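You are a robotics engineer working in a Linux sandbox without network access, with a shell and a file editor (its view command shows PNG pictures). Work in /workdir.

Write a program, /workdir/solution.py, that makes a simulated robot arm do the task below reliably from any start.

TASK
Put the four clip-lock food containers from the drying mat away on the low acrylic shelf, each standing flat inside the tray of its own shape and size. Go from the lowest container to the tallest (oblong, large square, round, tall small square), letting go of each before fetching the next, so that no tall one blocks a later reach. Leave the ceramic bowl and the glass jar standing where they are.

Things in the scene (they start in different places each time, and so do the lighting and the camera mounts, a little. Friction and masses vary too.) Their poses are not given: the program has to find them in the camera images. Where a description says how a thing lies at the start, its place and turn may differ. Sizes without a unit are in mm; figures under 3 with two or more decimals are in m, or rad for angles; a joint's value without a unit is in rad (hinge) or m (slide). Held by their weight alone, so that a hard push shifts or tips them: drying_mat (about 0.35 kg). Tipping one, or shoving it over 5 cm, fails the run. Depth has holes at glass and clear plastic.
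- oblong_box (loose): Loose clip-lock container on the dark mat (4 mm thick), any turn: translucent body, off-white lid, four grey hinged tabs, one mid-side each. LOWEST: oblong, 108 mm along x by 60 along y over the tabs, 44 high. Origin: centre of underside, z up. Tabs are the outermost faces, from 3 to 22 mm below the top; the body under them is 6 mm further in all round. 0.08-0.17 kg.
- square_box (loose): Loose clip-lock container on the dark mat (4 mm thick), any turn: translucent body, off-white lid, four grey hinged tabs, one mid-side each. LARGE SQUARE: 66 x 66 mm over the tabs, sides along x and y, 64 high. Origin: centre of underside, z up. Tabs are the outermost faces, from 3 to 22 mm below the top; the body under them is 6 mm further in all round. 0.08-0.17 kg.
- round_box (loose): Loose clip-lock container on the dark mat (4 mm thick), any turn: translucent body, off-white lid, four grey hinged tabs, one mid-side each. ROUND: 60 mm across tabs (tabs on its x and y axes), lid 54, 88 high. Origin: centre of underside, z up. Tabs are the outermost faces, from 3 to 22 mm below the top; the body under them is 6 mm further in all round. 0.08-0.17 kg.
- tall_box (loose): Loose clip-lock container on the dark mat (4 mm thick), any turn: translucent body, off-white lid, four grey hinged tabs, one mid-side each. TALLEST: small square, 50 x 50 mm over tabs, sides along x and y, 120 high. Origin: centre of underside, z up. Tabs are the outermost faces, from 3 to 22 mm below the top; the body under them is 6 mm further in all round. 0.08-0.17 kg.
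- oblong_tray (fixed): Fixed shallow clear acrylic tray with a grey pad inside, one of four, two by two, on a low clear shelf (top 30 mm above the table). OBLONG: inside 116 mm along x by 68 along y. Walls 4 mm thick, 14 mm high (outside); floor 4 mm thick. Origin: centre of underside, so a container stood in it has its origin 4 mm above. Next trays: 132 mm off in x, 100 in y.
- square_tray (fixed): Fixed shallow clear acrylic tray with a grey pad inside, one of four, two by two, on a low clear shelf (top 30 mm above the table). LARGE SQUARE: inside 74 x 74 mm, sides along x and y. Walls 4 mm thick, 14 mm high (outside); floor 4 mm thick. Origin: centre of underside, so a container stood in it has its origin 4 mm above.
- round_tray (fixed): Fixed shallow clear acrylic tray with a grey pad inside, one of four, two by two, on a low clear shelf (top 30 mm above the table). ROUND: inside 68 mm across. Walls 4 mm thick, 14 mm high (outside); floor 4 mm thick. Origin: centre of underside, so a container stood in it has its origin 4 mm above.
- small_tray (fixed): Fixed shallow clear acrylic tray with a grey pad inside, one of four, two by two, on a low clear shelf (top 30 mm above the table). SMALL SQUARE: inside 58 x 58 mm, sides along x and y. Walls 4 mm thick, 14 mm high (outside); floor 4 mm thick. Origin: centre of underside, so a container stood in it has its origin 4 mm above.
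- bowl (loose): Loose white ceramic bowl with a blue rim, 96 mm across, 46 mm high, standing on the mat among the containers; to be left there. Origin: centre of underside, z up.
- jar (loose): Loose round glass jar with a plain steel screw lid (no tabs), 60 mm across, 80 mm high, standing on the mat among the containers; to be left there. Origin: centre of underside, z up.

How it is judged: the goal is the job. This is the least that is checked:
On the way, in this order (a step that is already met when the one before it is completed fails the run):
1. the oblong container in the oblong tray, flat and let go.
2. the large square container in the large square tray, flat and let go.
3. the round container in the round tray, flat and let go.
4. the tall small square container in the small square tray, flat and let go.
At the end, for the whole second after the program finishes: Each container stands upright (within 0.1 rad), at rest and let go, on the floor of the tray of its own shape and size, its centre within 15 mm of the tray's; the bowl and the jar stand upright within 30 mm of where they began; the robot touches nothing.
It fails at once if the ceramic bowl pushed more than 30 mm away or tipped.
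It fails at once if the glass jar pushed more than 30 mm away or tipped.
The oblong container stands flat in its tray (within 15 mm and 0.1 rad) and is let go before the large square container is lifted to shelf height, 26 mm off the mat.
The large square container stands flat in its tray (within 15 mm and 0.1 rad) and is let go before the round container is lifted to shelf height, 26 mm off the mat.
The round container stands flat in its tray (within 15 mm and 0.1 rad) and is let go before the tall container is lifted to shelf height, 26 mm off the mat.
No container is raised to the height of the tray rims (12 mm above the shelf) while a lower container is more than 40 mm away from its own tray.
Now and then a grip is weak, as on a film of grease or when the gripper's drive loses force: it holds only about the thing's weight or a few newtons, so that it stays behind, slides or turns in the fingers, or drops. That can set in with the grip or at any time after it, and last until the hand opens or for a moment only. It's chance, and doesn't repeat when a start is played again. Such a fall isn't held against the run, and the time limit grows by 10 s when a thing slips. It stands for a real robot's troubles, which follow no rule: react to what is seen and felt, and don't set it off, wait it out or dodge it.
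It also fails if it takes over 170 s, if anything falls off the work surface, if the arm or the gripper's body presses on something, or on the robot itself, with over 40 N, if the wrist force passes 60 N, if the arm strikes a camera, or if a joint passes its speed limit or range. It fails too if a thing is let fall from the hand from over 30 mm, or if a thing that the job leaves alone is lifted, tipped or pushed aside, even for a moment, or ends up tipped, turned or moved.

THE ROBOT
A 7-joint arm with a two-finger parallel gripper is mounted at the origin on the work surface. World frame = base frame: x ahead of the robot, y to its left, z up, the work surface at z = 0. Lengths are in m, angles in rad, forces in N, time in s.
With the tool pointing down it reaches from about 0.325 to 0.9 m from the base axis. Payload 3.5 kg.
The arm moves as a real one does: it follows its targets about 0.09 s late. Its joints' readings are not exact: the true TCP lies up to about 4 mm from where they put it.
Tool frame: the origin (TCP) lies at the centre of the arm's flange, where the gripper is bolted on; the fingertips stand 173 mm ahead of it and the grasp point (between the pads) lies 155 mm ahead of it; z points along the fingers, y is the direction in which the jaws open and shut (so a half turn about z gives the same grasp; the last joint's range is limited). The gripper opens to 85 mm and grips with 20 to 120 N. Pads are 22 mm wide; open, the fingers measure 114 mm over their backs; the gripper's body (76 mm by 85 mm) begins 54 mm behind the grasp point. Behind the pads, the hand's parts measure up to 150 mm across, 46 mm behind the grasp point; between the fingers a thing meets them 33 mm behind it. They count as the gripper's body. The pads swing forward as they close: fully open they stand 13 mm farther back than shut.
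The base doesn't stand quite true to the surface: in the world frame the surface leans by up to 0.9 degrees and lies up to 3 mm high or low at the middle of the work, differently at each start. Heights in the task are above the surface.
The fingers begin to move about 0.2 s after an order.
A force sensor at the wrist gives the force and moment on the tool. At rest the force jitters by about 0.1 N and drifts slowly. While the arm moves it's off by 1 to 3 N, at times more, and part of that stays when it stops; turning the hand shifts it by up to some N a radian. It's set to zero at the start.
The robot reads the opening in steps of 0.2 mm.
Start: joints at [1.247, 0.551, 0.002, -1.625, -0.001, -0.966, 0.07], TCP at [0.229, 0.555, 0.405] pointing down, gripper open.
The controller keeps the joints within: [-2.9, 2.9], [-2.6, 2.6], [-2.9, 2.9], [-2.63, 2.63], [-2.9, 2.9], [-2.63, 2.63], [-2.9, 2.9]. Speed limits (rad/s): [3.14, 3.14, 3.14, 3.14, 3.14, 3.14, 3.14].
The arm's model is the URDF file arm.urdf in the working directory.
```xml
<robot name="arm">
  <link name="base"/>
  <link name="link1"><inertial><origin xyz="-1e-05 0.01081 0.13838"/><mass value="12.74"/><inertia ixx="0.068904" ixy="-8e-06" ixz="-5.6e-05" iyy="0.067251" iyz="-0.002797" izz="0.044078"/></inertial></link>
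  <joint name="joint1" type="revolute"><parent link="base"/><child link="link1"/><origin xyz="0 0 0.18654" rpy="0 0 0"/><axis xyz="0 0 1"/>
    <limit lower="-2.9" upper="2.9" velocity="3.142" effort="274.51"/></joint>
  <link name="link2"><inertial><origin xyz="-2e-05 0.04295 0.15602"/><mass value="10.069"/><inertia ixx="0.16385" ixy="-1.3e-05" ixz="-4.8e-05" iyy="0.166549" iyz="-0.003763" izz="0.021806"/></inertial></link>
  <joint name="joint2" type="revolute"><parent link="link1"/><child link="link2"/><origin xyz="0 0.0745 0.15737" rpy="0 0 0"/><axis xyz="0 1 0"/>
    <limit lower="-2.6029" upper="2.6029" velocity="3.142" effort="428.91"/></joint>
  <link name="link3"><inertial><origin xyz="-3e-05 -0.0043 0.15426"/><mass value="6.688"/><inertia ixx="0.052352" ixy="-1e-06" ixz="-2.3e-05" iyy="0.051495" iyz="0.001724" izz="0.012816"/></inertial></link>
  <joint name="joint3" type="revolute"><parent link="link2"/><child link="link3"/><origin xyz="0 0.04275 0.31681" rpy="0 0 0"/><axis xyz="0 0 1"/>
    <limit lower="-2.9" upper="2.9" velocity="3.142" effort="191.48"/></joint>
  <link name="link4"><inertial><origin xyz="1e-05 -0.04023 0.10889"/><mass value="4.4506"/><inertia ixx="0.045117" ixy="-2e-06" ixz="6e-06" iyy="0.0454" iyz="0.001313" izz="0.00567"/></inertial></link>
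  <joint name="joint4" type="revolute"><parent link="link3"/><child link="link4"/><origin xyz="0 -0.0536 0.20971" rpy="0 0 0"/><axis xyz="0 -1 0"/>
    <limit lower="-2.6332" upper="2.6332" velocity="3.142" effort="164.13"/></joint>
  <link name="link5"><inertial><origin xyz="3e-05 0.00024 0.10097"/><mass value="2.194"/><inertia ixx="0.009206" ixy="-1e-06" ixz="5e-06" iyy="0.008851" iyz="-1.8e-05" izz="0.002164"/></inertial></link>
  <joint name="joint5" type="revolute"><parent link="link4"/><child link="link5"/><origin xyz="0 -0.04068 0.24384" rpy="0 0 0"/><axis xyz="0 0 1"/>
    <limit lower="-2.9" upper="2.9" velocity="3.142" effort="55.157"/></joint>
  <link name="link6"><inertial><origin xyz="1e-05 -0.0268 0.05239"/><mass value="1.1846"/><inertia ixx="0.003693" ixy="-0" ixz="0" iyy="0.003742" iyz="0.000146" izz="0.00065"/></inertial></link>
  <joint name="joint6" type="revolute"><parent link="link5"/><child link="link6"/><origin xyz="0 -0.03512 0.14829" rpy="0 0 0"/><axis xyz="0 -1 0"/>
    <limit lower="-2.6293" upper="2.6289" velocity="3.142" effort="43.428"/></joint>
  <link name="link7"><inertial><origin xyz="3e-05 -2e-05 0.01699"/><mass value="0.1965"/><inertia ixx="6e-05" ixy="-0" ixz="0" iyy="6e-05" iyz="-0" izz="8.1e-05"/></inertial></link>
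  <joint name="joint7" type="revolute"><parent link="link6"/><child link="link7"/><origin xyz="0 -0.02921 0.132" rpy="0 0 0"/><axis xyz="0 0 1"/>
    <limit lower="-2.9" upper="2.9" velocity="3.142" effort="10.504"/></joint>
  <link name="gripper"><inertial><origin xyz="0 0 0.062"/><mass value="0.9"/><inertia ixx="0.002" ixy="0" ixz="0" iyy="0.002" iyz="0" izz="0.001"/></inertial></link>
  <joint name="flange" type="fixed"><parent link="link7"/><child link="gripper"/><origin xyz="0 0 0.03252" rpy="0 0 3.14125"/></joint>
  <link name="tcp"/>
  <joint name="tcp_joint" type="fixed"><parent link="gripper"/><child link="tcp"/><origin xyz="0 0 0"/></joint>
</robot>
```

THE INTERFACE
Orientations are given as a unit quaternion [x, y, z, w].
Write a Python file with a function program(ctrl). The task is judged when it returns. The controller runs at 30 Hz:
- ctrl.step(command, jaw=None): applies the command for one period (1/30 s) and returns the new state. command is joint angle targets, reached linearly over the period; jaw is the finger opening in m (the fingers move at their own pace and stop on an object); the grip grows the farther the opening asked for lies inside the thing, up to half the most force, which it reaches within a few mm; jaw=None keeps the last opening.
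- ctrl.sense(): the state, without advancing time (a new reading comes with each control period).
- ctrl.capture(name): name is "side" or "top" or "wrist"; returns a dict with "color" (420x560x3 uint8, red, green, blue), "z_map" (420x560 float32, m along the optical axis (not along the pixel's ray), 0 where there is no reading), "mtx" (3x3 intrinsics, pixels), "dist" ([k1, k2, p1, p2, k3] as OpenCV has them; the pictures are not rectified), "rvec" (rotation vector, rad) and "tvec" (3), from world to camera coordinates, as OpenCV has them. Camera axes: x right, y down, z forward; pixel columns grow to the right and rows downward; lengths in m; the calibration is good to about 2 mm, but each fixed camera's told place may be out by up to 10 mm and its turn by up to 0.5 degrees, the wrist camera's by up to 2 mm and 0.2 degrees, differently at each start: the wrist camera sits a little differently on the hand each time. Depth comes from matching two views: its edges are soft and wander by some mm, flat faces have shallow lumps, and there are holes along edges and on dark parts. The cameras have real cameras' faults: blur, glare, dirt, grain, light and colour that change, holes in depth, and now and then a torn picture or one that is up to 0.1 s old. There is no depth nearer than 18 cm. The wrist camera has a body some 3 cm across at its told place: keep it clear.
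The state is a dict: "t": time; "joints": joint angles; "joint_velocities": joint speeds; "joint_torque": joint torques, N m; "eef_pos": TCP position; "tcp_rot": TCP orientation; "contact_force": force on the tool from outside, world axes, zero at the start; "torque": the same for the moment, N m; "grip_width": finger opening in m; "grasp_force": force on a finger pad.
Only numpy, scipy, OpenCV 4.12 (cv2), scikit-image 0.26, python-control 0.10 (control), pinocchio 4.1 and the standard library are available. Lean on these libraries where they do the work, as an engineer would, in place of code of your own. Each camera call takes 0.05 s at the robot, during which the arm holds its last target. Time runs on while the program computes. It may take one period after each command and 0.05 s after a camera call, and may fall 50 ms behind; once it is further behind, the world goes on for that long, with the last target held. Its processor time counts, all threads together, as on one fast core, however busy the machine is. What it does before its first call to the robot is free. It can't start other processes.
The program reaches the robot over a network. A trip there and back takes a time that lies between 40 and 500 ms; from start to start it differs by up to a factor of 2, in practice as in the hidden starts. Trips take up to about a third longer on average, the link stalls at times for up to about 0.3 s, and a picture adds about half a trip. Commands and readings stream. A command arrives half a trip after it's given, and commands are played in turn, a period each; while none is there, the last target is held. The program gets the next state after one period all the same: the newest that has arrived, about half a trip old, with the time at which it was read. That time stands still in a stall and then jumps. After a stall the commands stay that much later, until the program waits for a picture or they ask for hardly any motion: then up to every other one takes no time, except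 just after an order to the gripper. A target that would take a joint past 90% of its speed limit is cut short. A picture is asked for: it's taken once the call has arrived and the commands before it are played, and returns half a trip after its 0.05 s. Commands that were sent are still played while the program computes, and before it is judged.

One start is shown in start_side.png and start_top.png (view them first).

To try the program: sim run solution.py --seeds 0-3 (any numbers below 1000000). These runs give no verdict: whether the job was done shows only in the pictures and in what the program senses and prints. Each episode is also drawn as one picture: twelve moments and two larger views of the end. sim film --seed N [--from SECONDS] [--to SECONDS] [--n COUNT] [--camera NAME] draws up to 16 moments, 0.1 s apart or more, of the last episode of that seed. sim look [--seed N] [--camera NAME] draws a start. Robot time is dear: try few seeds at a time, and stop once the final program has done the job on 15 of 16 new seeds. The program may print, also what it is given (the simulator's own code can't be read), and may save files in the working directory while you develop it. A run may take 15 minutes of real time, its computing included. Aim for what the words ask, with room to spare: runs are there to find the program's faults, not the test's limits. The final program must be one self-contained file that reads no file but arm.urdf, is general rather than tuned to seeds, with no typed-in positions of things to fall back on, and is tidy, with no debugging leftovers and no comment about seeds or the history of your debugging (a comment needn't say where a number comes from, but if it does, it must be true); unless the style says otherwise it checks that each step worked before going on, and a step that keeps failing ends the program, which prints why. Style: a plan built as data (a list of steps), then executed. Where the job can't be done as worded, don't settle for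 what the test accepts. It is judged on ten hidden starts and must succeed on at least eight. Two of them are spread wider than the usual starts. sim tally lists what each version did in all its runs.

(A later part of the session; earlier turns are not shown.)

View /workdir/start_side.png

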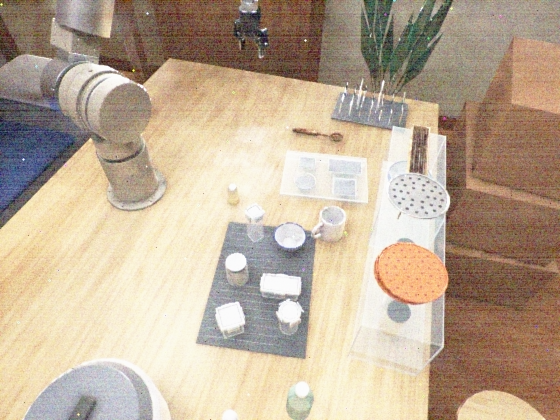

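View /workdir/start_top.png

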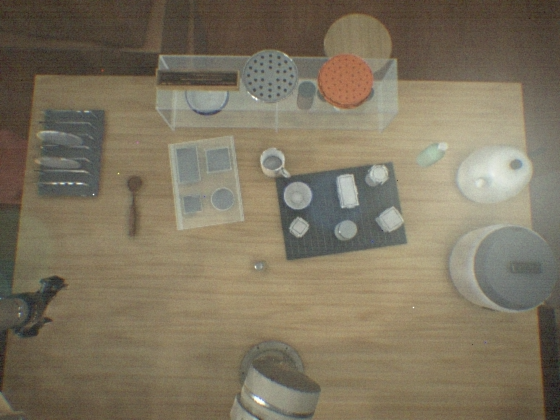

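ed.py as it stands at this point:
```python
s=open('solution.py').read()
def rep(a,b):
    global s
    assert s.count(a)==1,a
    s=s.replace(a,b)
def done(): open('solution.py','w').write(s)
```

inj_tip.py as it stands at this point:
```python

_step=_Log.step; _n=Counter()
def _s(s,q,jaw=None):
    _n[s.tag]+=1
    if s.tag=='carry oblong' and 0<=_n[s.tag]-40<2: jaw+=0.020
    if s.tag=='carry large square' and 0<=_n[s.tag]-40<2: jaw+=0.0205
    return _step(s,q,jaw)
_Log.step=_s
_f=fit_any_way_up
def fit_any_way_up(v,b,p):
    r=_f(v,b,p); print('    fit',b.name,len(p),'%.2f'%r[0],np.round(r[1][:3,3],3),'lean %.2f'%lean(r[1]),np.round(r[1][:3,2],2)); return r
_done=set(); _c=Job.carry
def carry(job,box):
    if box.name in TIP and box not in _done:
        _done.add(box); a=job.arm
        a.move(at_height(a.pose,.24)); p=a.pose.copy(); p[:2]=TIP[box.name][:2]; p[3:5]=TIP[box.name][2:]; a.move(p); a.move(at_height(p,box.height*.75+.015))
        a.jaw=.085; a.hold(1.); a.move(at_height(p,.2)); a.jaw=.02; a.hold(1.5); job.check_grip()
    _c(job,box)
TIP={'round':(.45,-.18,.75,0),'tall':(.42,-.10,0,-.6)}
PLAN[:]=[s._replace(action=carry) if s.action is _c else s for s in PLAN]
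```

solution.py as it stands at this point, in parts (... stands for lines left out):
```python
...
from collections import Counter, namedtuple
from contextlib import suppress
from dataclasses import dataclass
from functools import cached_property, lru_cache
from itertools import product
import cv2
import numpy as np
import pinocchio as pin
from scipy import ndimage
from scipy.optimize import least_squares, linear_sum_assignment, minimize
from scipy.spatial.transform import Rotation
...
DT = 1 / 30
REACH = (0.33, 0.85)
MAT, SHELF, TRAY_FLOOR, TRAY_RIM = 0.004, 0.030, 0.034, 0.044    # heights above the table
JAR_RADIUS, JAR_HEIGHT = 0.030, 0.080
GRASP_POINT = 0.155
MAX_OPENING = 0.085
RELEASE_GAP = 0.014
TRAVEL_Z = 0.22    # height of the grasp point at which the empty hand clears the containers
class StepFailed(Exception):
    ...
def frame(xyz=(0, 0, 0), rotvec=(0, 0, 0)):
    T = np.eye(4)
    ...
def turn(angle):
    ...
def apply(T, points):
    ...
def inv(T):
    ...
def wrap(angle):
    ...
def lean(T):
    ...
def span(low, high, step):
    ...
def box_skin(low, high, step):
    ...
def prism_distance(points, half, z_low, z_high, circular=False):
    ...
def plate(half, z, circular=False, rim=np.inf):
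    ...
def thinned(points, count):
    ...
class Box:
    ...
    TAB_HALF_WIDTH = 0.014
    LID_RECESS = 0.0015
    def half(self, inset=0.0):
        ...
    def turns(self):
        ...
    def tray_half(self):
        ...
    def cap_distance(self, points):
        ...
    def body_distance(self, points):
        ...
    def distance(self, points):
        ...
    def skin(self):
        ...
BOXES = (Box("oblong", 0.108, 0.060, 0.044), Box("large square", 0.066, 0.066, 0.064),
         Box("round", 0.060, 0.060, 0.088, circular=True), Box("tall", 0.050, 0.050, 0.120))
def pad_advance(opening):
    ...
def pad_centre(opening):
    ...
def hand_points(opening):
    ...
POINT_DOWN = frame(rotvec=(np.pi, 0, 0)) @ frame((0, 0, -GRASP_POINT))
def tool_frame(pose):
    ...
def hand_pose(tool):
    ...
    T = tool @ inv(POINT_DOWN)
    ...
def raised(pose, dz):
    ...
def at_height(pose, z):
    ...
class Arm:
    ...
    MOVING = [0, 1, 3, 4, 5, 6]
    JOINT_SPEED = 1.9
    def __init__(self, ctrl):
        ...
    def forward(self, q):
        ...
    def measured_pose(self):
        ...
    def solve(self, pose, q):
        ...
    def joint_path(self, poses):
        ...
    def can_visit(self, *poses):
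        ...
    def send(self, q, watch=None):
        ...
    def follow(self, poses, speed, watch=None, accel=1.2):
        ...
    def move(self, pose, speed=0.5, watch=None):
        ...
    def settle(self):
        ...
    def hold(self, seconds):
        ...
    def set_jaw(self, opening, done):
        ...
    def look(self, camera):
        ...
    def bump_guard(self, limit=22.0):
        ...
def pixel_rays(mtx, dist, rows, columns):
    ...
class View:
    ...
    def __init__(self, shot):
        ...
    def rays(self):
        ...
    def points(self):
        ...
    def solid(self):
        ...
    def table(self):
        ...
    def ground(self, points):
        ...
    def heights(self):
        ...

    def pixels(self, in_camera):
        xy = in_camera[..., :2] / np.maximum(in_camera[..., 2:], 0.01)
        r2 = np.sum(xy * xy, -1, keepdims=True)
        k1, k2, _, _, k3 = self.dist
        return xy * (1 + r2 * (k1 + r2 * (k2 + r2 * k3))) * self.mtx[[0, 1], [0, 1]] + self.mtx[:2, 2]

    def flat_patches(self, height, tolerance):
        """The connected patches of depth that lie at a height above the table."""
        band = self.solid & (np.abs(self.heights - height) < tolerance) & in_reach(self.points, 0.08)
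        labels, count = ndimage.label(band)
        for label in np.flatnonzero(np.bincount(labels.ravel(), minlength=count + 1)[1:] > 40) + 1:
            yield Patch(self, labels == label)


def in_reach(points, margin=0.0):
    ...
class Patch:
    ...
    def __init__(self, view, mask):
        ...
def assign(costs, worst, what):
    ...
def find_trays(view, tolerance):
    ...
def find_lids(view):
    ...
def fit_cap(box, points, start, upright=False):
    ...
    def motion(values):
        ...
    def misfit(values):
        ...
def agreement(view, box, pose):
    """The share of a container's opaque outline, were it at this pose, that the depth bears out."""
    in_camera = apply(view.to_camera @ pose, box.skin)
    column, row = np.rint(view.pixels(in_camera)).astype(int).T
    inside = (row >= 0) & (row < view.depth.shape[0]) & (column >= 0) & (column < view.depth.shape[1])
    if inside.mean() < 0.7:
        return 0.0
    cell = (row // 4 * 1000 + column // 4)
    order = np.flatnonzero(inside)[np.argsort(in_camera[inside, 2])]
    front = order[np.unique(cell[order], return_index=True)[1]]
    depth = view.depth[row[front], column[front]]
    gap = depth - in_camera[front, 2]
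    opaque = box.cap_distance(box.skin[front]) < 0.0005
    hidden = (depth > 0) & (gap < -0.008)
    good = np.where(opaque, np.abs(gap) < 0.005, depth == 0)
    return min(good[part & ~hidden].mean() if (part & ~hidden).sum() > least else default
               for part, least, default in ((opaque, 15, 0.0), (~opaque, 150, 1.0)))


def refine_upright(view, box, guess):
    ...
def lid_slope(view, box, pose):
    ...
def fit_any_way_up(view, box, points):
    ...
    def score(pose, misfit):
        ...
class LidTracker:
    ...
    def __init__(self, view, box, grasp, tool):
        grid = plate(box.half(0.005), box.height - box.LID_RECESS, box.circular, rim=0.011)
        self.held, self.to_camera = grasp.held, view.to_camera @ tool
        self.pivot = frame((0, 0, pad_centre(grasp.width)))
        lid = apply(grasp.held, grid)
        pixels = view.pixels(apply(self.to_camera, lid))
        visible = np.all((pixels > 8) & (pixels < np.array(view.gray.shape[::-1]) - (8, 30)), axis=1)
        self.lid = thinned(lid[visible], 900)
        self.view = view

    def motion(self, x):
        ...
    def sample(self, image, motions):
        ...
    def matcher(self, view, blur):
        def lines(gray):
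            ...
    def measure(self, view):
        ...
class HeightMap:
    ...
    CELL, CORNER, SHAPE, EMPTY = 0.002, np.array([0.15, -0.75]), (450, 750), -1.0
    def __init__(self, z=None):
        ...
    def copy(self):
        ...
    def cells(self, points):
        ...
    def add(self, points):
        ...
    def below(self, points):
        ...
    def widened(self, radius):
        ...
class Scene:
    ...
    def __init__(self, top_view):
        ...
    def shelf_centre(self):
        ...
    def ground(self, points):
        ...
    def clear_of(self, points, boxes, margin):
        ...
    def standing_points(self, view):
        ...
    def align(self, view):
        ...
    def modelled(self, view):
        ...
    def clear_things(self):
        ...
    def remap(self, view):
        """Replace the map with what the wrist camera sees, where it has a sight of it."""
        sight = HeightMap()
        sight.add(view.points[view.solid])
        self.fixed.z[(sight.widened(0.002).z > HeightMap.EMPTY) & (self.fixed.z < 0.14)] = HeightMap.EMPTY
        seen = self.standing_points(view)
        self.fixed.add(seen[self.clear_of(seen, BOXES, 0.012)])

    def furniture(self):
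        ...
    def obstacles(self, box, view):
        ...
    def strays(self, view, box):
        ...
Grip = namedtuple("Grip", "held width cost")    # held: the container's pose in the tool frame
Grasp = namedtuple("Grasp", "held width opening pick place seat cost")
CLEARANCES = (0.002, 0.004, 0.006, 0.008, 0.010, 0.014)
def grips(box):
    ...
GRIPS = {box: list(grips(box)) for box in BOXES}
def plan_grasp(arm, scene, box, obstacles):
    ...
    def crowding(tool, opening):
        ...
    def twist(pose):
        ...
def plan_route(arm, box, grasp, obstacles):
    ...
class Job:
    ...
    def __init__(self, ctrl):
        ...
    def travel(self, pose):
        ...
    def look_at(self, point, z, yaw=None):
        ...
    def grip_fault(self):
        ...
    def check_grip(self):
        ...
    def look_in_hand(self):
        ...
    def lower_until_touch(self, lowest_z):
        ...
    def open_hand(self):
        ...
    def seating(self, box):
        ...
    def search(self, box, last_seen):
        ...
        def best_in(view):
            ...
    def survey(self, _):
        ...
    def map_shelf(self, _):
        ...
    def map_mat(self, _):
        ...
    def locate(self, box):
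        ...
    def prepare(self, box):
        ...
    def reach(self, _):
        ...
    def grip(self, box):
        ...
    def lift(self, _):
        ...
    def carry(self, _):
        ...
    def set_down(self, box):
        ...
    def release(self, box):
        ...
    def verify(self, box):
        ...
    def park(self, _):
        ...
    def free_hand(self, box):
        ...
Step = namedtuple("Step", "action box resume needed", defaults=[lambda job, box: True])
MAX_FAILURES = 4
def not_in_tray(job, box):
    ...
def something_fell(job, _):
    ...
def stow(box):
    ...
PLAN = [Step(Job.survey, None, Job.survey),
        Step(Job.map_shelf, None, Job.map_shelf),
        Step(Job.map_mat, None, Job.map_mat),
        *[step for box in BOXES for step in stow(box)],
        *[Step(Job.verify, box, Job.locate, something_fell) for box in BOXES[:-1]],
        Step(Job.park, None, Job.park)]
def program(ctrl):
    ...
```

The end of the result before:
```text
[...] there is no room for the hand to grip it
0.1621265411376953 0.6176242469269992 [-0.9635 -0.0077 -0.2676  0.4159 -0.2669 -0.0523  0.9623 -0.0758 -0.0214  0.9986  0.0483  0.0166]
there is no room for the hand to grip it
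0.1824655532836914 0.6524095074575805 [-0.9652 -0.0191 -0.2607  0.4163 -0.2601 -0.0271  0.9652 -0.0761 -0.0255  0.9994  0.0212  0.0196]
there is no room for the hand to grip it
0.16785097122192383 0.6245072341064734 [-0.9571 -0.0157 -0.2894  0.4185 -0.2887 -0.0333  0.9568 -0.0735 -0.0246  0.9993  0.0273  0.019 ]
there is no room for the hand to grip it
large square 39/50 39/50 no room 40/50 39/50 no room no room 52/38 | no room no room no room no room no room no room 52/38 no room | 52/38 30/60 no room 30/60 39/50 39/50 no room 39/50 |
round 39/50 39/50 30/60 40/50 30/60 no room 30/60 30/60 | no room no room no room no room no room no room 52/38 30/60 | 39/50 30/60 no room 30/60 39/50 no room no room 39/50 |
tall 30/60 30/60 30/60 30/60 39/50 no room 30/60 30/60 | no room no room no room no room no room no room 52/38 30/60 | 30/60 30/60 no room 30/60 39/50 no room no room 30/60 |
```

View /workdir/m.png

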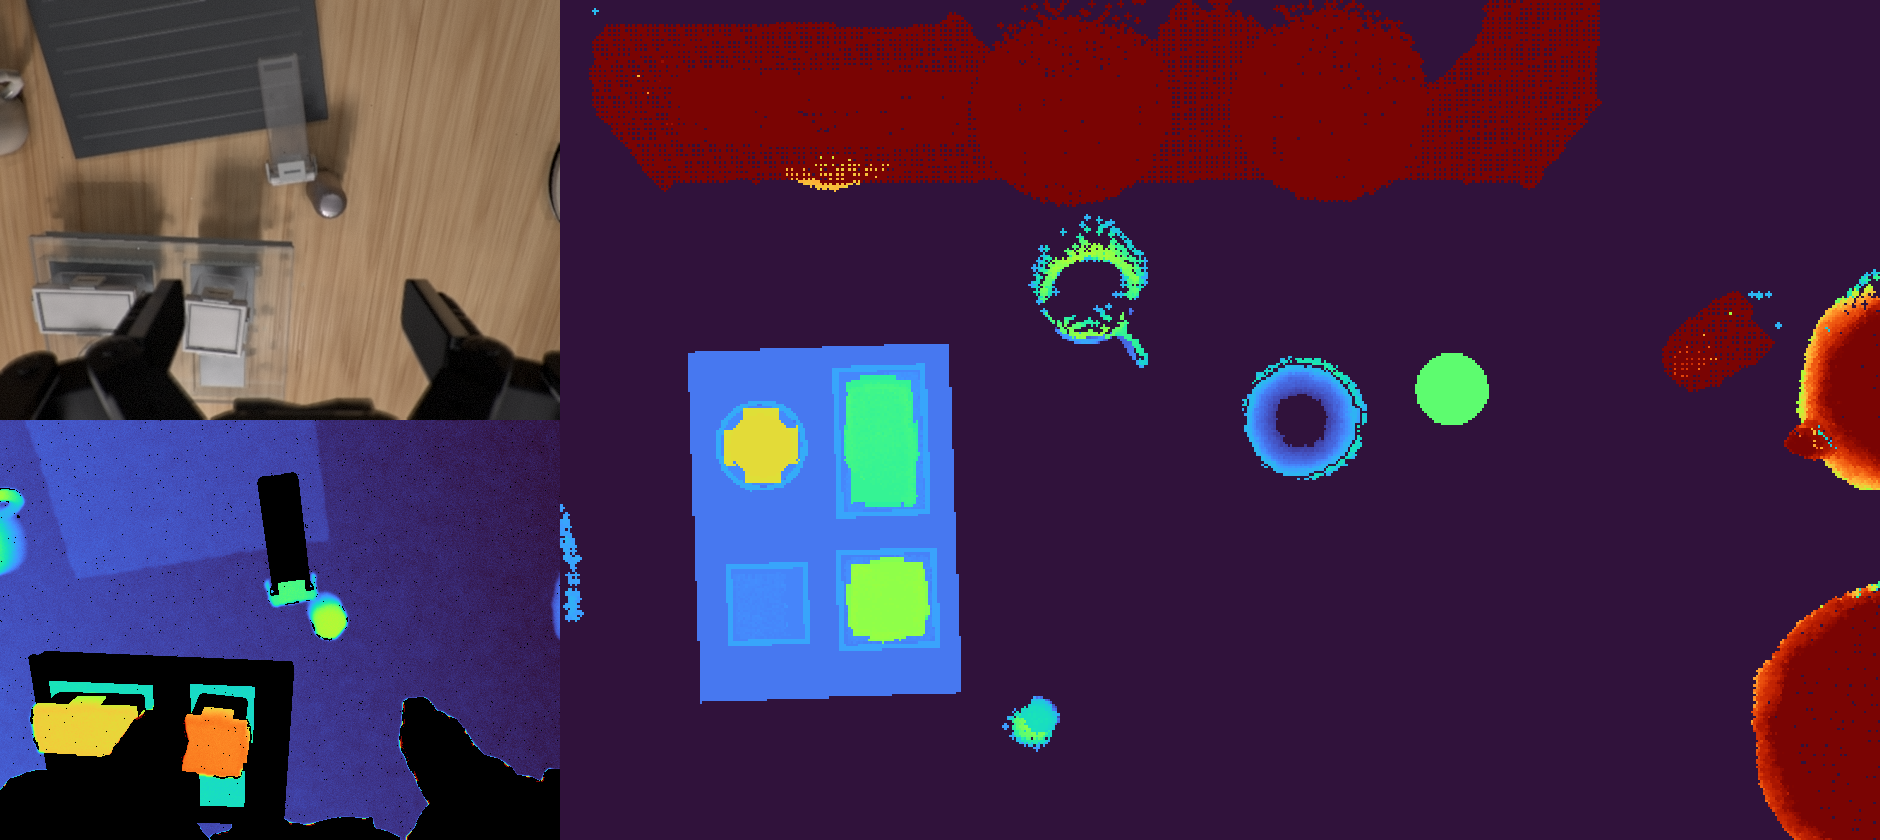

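```bash
cd /workdir; python - <<'E'
from ed import *
rep('''        self.fixed.z[(sight.widened(0.002).z > HeightMap.EMPTY) & (self.fixed.z < 0.14)] = HeightMap.EMPTY
''','''        cells = np.argwhere((sight.widened(0.002).z > HeightMap.EMPTY) & (self.fixed.z > HeightMap.EMPTY))
        tops = np.c_[cells * HeightMap.CELL + HeightMap.CORNER, self.fixed.z[tuple(cells.T)]]
        in_sight = view.in_frame(view.pixels(apply(view.to_camera, tops))) & (tops[:, 2] < 0.14)
        self.fixed.z[tuple(cells[in_sight].T)] = HeightMap.EMPTY
''')
rep('''    def flat_patches(''','''    def in_frame(self, pixels, border=1):
        return np.all((pixels >= border) & (pixels < np.array(self.depth.shape[::-1]) - border), axis=-1)

    def flat_patches(''')
rep('''    column, row = np.rint(view.pixels(in_camera)).astype(int).T
    inside = (row >= 0) & (row < view.depth.shape[0]) & (column >= 0) & (column < view.depth.shape[1])
''','''    pixels = view.pixels(in_camera)
    (column, row), inside = np.rint(pixels).astype(int).T, view.in_frame(pixels)
''')
rep('''        pixels = view.pixels(apply(self.to_camera, lid))
        visible = np.all((pixels > 8) & (pixels < np.array(view.gray.shape[::-1]) - (8, 30)), axis=1)
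''','''        visible = view.in_frame(view.pixels(apply(self.to_camera, lid)), border=30)
''')
done()
E
sed -i "s/TIP={.*/TIP={'round':(.42,-.13,-1.0,0),'tall':(.45,-.2,-.3,.6)}/; s/<2: jaw+=0.020$/<3: jaw+=0.0205/; s/<2: jaw+=0.0205$/<3: jaw+=0.0215/" inj_tip.py
python mkdev.py inj_tip.py; sim run dev.py --seeds 2; python mkdev.py;  sim run dev.py --seeds 30-37 | grep -v -e printed -e drawn
```

```text
seed 2: ran (54.46 s, 4.97 s of it while the program computed)
  peaks (forces smoothed over 0.04 s; joint_speed as a share of its limit): {'wrist_N': 12.22, 'joint_speed': 0.6}
  printed:
      t 7.2 oblong cost 16.7 w 0.060 open 0.078 [ 0.52  -0.141  0.03   0.     0.     0.158] delay 0.29 carry bottom 0.069
    The oblong container is in its tray: 1.0 mm off centre, +0.2 mm high, leaning 0.003 rad.
      t 24.2 large square cost 17.6 w 0.066 open 0.084 [ 0.37  -0.397  0.04   0.     0.    -1.856] delay 0.26 carry bottom 0.108
    At 32.4 s, carry (large square) failed: it slipped out of the hand.
        fit large square 610 0.73 [ 0.463 -0.259  0.024] lean 1.43 [0.99 0.03 0.14]
        fit large square 158 0.32 [ 0.521 -0.261  0.073] lean 1.36 [0.98 0.05 0.21]
        fit large square 1108 0.67 [ 0.464 -0.26   0.023] lean 1.39 [0.98 0.04 0.18]
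        fit large square 280 0.45 [ 0.483 -0.383  0.024] lean 0.14 [ 0.13 -0.02  0.99]
        fit large square 164 -0.02 [ 0.521 -0.267  0.074] lean 1.37 [0.98 0.08 0.2 ]
    At 37.5 s, prepare (large square) failed: there is no room for the hand to grip it.
        fit large square 427 0.70 [ 0.466 -0.261  0.024] lean 1.43 [0.99 0.01 0.14]
        fit large square 307 -1.00 [ 0.454 -0.693  0.087] lean 1.45 [0.49 0.86 0.12]
        fit large square 265 0.45 [ 0.554 -0.366  0.046] lean 1.49 [-0.99 -0.11  0.08]
        fit large square 903 0.68 [ 0.466 -0.262  0.023] lean 1.40 [0.98 0.03 0.17]
        fit large square 557 0.20 [ 0.501 -0.384  0.02 ] lean 0.16 [ 0.12 -0.1   0.99]
        fit large square 247 -0.09 [ 0.621 -0.251  0.072] lean 1.32 [-0.94 -0.25  0.24]
    At 42.2 s, prepare (large square) failed: there is no room for the hand to grip it.
        fit large square 370 0.61 [ 0.466 -0.257  0.021] lean 1.37 [0.98 0.06 0.2 ]
        fit large square 752 0.61 [ 0.465 -0.258  0.023] lean 1.40 [0.98 0.05 0.17]
        fit large square 235 0.35 [ 0.502 -0.362  0.02 ] lean 0.04 [-0.02 -0.03  1.  ]
        fit large square 192 -1.00 [ 0.555 -0.253  0.055] lean 0.04 [0.04 0.01 1.  ]
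    At 47.4 s, prepare (large square) failed: there is no room for the hand to grip it.
        fit large square 495 0.61 [ 0.463 -0.259  0.023] lean 1.40 [ 0.99 -0.    0.17]
        fit large square 288 0.39 [ 0.481 -0.359  0.022] lean 0.08 [ 0.06 -0.05  1.  ]
        fit large square 1370 0.76 [ 0.463 -0.261  0.025] lean 1.43 [0.99 0.04 0.14]
        fit large square 798 0.48 [ 0.476 -0.37   0.023] lean 0.08 [ 0.05 -0.05  1.  ]
        fit large square 225 0.11 [ 0.559 -0.264  0.057] lean 0.25 [0.25 0.02 0.97]
    At 51.7 s, prepare (large square) failed: there is no room for the hand to grip it.
    Giving up: prepare (large square) failed 4 times, last because there is no room for the hand to grip it.
    data/r219752166.pkl
seed 2 drawn, picture: /workdir/pics/film_31_2.png
1 run
seed 30: ran (73.86 s, 2.76 s of it while the program computed)
  peaks (forces smoothed over 0.04 s; joint_speed as a share of its limit): {'wrist_N': 14.6, 'joint_speed': 0.6}
      t 6.5 oblong cost 22.8 w 0.060 open 0.078 [ 0.448 -0.246  0.039  0.054  0.202 -0.26 ] delay 0.28 carry bottom 0.102
    The oblong container is in its tray: 2.7 mm off centre, -0.6 mm high, leaning 0.007 rad.
      t 24.8 large square cost 15.4 w 0.066 open 0.084 [ 0.454 -0.141  0.046  0.     0.    -0.295] delay 0.28 carry bottom 0.079
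    The large square container is in its tray: 1.0 mm off centre, +0.2 mm high, leaning 0.006 rad.
      t 40.4 round cost 15.9 w 0.060 open 0.078 [ 0.551 -0.086  0.072  0.     0.    -1.287] delay 0.28 carry bottom 0.120
    The round container is in its tray: 3.8 mm off centre, -0.8 mm high, leaning 0.008 rad.
      t 57.9 tall cost 15.6 w 0.050 open 0.068 [ 0.567 -0.193  0.107  0.    -0.    -0.033] delay 0.28 carry bottom 0.061
    The tall container is in its tray: 1.0 mm off centre, +0.8 mm high, leaning 0.006 rad.
    All four containers are in their trays.
    data/r219849191.pkl
seed 31: ran (76.29 s, 2.74 s of it while the program computed)
  peaks (forces smoothed over 0.04 s; joint_speed as a share of its limit): {'wrist_N': 12.57, 'joint_speed': 0.39}
      t 7.2 oblong cost 16.4 w 0.060 open 0.078 [ 0.551 -0.265  0.035  0.    -0.    -0.905] delay 0.31 carry bottom 0.103
    The oblong container is in its tray: 1.8 mm off centre, -0.1 mm high, leaning 0.005 rad.
      t 25.4 large square cost 15.6 w 0.066 open 0.084 [ 0.429 -0.061  0.047  0.     0.     0.501] delay 0.31 carry bottom 0.099
    The large square container is in its tray: 4.2 mm off centre, +0.1 mm high, leaning 0.011 rad.
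      t 42.9 round cost 15.4 w 0.060 open 0.078 [ 0.602 -0.054  0.075  0.     0.    -0.266] delay 0.31 carry bottom 0.066
    The round container is in its tray: 3.2 mm off centre, +0.2 mm high, leaning 0.011 rad.
      t 59.0 tall cost 15.6 w 0.050 open 0.068 [ 0.503 -0.018  0.108  0.     0.     0.554] delay 0.31 carry bottom 0.144
    The tall container is in its tray: 3.9 mm off centre, +0.3 mm high, leaning 0.016 rad.
    All four containers are in their trays.
    data/r219850958.pkl
seed 32: ran (78.45 s, 3.82 s of it while the program computed)
  peaks (forces smoothed over 0.04 s; joint_speed as a share of its limit): {'wrist_N': 12.39, 'joint_speed': 0.55}
      t 7.1 oblong cost 16.8 w 0.060 open 0.078 [ 0.423 -0.397  0.036  0.     0.     0.115] delay 0.27 carry bottom 0.113
    The oblong container is in its tray: 0.9 mm off centre, +0.5 mm high, leaning 0.003 rad.
      t 24.6 large square cost 15.8 w 0.066 open 0.084 [ 0.531 -0.204  0.049  0.    -0.     1.146] delay 0.27 carry bottom 0.098
    The large square container is in its tray: 2.3 mm off centre, +0.7 mm high, leaning 0.007 rad.
      t 42.1 round cost 15.8 w 0.060 open 0.078 [ 0.462 -0.283  0.074  0.     0.    -0.688] delay 0.27 carry bottom 0.119
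    The round container is in its tray: 1.3 mm off centre, +0.2 mm high, leaning 0.008 rad.
      t 59.6 tall cost 15.4 w 0.050 open 0.068 [ 0.347 -0.295  0.108  0.     0.    -0.778] delay 0.26 carry bottom 0.098
       lid set_down tall ncc0 0.01 (array([-1.4,  0. ,  5.7]), np.float64(-0.01))
       lid set_down tall ncc0 -0.00 (array([-1.2,  0. ,  5.7]), np.float64(-0.01))
    The tall container is in its tray: 2.3 mm off centre, +0.2 mm high, leaning 0.007 rad.
    All four containers are in their trays.
    data/r219859612.pkl
seed 33: ran (81.85 s, 3.33 s of it while the program computed)
  peaks (forces smoothed over 0.04 s; joint_speed as a share of its limit): {'wrist_N': 14.73, 'joint_speed': 0.54}
      t 7.3 oblong cost 16.8 w 0.060 open 0.078 [ 0.409 -0.269  0.034  0.     0.     0.092] delay 0.39 carry bottom 0.114
    The oblong container is in its tray: 1.0 mm off centre, +1.2 mm high, leaning 0.002 rad.
      t 26.5 large square cost 21.6 w 0.066 open 0.084 [ 0.476 -0.197  0.056 -0.     0.     1.069] delay 0.41 carry bottom 0.112
    The large square container is in its tray: 4.0 mm off centre, +1.4 mm high, leaning 0.000 rad.
      t 46.1 round cost 15.6 w 0.060 open 0.078 [ 0.454 -0.06   0.071  0.     0.    -0.018] delay 0.41 carry bottom 0.097
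    The round container is in its tray: 1.4 mm off centre, +0.7 mm high, leaning 0.005 rad.
      t 63.5 tall cost 15.6 w 0.050 open 0.068 [ 0.538 -0.11   0.104  0.     0.     0.315] delay 0.40 carry bottom 0.116
    The tall container is in its tray: 2.5 mm off centre, +1.1 mm high, leaning 0.006 rad.
    All four containers are in their trays.
    data/r219856862.pkl
seed 34: ran (96.06 s, 3.18 s of it while the program computed)
  peaks (forces smoothed over 0.04 s; joint_speed as a share of its limit): {'wrist_N': 16.52, 'joint_speed': 0.53}
      t 7.1 oblong cost 16.8 w 0.060 open 0.078 [ 0.579 -0.289  0.029  0.     0.     0.364] delay 0.37 carry bottom 0.107
    At 13.1 s, lift (oblong) failed: the grip has gone weak.
      t 19.9 oblong cost 16.8 w 0.060 open 0.078 [ 0.579 -0.288  0.029  0.     0.     0.394] delay 0.38 carry bottom 0.107
    The oblong container is in its tray: 2.5 mm off centre, +0.6 mm high, leaning 0.005 rad.
      t 39.1 large square cost 15.5 w 0.066 open 0.084 [ 0.535 -0.119  0.043  0.    -0.    -0.307] delay 0.38 carry bottom 0.066
    The large square container is in its tray: 1.0 mm off centre, +1.2 mm high, leaning 0.003 rad.
      t 56.5 round cost 15.5 w 0.060 open 0.078 [ 0.437 -0.349  0.068  0.     0.    -1.249] delay 0.38 carry bottom 0.099
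    The round container is in its tray: 0.5 mm off centre, +0.4 mm high, leaning 0.004 rad.
      t 76.9 tall cost 15.6 w 0.050 open 0.068 [ 0.465 -0.233  0.103  0.     0.     0.251] delay 0.39 carry bottom 0.119
    The tall container is in its tray: 1.1 mm off centre, +1.1 mm high, leaning 0.001 rad.
    All four containers are in their trays.
    data/r219969774.pkl
seed 35: ran (78.69 s, 3.81 s of it while the program computed)
  peaks (forces smoothed over 0.04 s; joint_speed as a share of its limit): {'wrist_N': 13.99, 'joint_speed': 0.53}
      t 6.7 oblong cost 17.1 w 0.060 open 0.078 [ 0.533 -0.263  0.03   0.     0.     0.926] delay 0.30 carry bottom 0.148
    The oblong container is in its tray: 1.3 mm off centre, +0.8 mm high, leaning 0.003 rad.
      t 25.2 large square cost 15.7 w 0.066 open 0.084 [ 0.42  -0.074  0.045  0.     0.     1.024] delay 0.29 carry bottom 0.099
       lid set_down large square ncc0 0.42 (array([-3.7,  0. ,  1.5]), np.float64(-0.06))
    The large square container is in its tray: 2.3 mm off centre, +0.7 mm high, leaning 0.004 rad.
      t 43.0 round cost 15.7 w 0.060 open 0.078 [ 0.325 -0.353  0.069  0.     0.    -0.201] delay 0.30 carry bottom 0.068
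    The round container is in its tray: 1.1 mm off centre, +1.6 mm high, leaning 0.008 rad.
      t 61.2 tall cost 15.5 w 0.050 open 0.068 [ 0.549 -0.138  0.104  0.     0.    -0.432] delay 0.30 carry bottom 0.145
    The tall container is in its tray: 0.2 mm off centre, +0.7 mm high, leaning 0.005 rad.
    All four containers are in their trays.
    data/r219955977.pkl
seed 36: ran (101.25 s, 3.77 s of it while the program computed)
  peaks (forces smoothed over 0.04 s; joint_speed as a share of its limit): {'wrist_N': 11.69, 'joint_speed': 0.52}
      t 7.7 oblong cost 23.3 w 0.054 open 0.072 [ 0.657 -0.323  0.035  0.     0.    -0.041] delay 0.40 carry bottom 0.118
    The oblong container is in its tray: 2.0 mm off centre, -0.6 mm high, leaning 0.003 rad.
      t 28.9 large square cost 15.5 w 0.066 open 0.084 [ 0.628 -0.059  0.046  0.     0.    -0.566] delay 0.42 carry bottom 0.065
    The large square container is in its tray: 2.1 mm off centre, -0.5 mm high, leaning 0.005 rad.
      t 48.1 round cost 15.7 w 0.060 open 0.078 [ 0.616 -0.215  0.072  0.     0.     0.489] delay 0.41 carry bottom 0.064
       lid lift round ncc0 0.04 (array([ 0.6,  0. , 10.3]), np.float64(0.01))
    At 54.2 s, lift (round) failed: it slides between the fingers.
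      t 62.2 round cost 15.7 w 0.060 open 0.078 [ 0.614 -0.217  0.072  0.     0.     0.357] delay 0.42 carry bottom 0.064
    The round container is in its tray: 3.6 mm off centre, +0.8 mm high, leaning 0.005 rad.
      t 81.8 tall cost 15.5 w 0.050 open 0.068 [ 0.514 -0.296  0.108  0.    -0.    -0.968] delay 0.41 carry bottom 0.064
    The tall container is in its tray: 1.0 mm off centre, +0.9 mm high, leaning 0.014 rad.
    All four containers are in their trays.
    data/r219990513.pkl
seed 37: ran (83.94 s, 3.46 s of it while the program computed)
  peaks (forces smoothed over 0.04 s; joint_speed as a share of its limit): {'wrist_N': 16.64, 'joint_speed': 0.53}
      t 7.4 oblong cost 16.8 w 0.060 open 0.078 [ 0.345 -0.374  0.037  0.     0.    -2.133] delay 0.39 carry bottom 0.089
    The oblong container is in its tray: 0.6 mm off centre, +0.8 mm high, leaning 0.002 rad.
      t 27.1 large square cost 15.6 w 0.066 open 0.084 [ 0.362 -0.248  0.048  0.    -0.    -0.416] delay 0.40 carry bottom 0.091
    The large square container is in its tray: 1.4 mm off centre, +0.7 mm high, leaning 0.003 rad.
      t 46.7 round cost 15.6 w 0.060 open 0.078 [ 0.471 -0.433  0.075 -0.     0.    -0.408] delay 0.40 carry bottom 0.056
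    The round container is in its tray: 1.9 mm off centre, +0.4 mm high, leaning 0.006 rad.
      t 66.5 tall cost 15.6 w 0.050 open 0.068 [ 0.521 -0.224  0.107  0.     0.    -0.189] delay 0.40 carry bottom 0.058
    The tall container is in its tray: 0.7 mm off centre, +1.2 mm high, leaning 0.007 rad.
    All four containers are in their trays.
    data/r219966759.pkl
8 run
```

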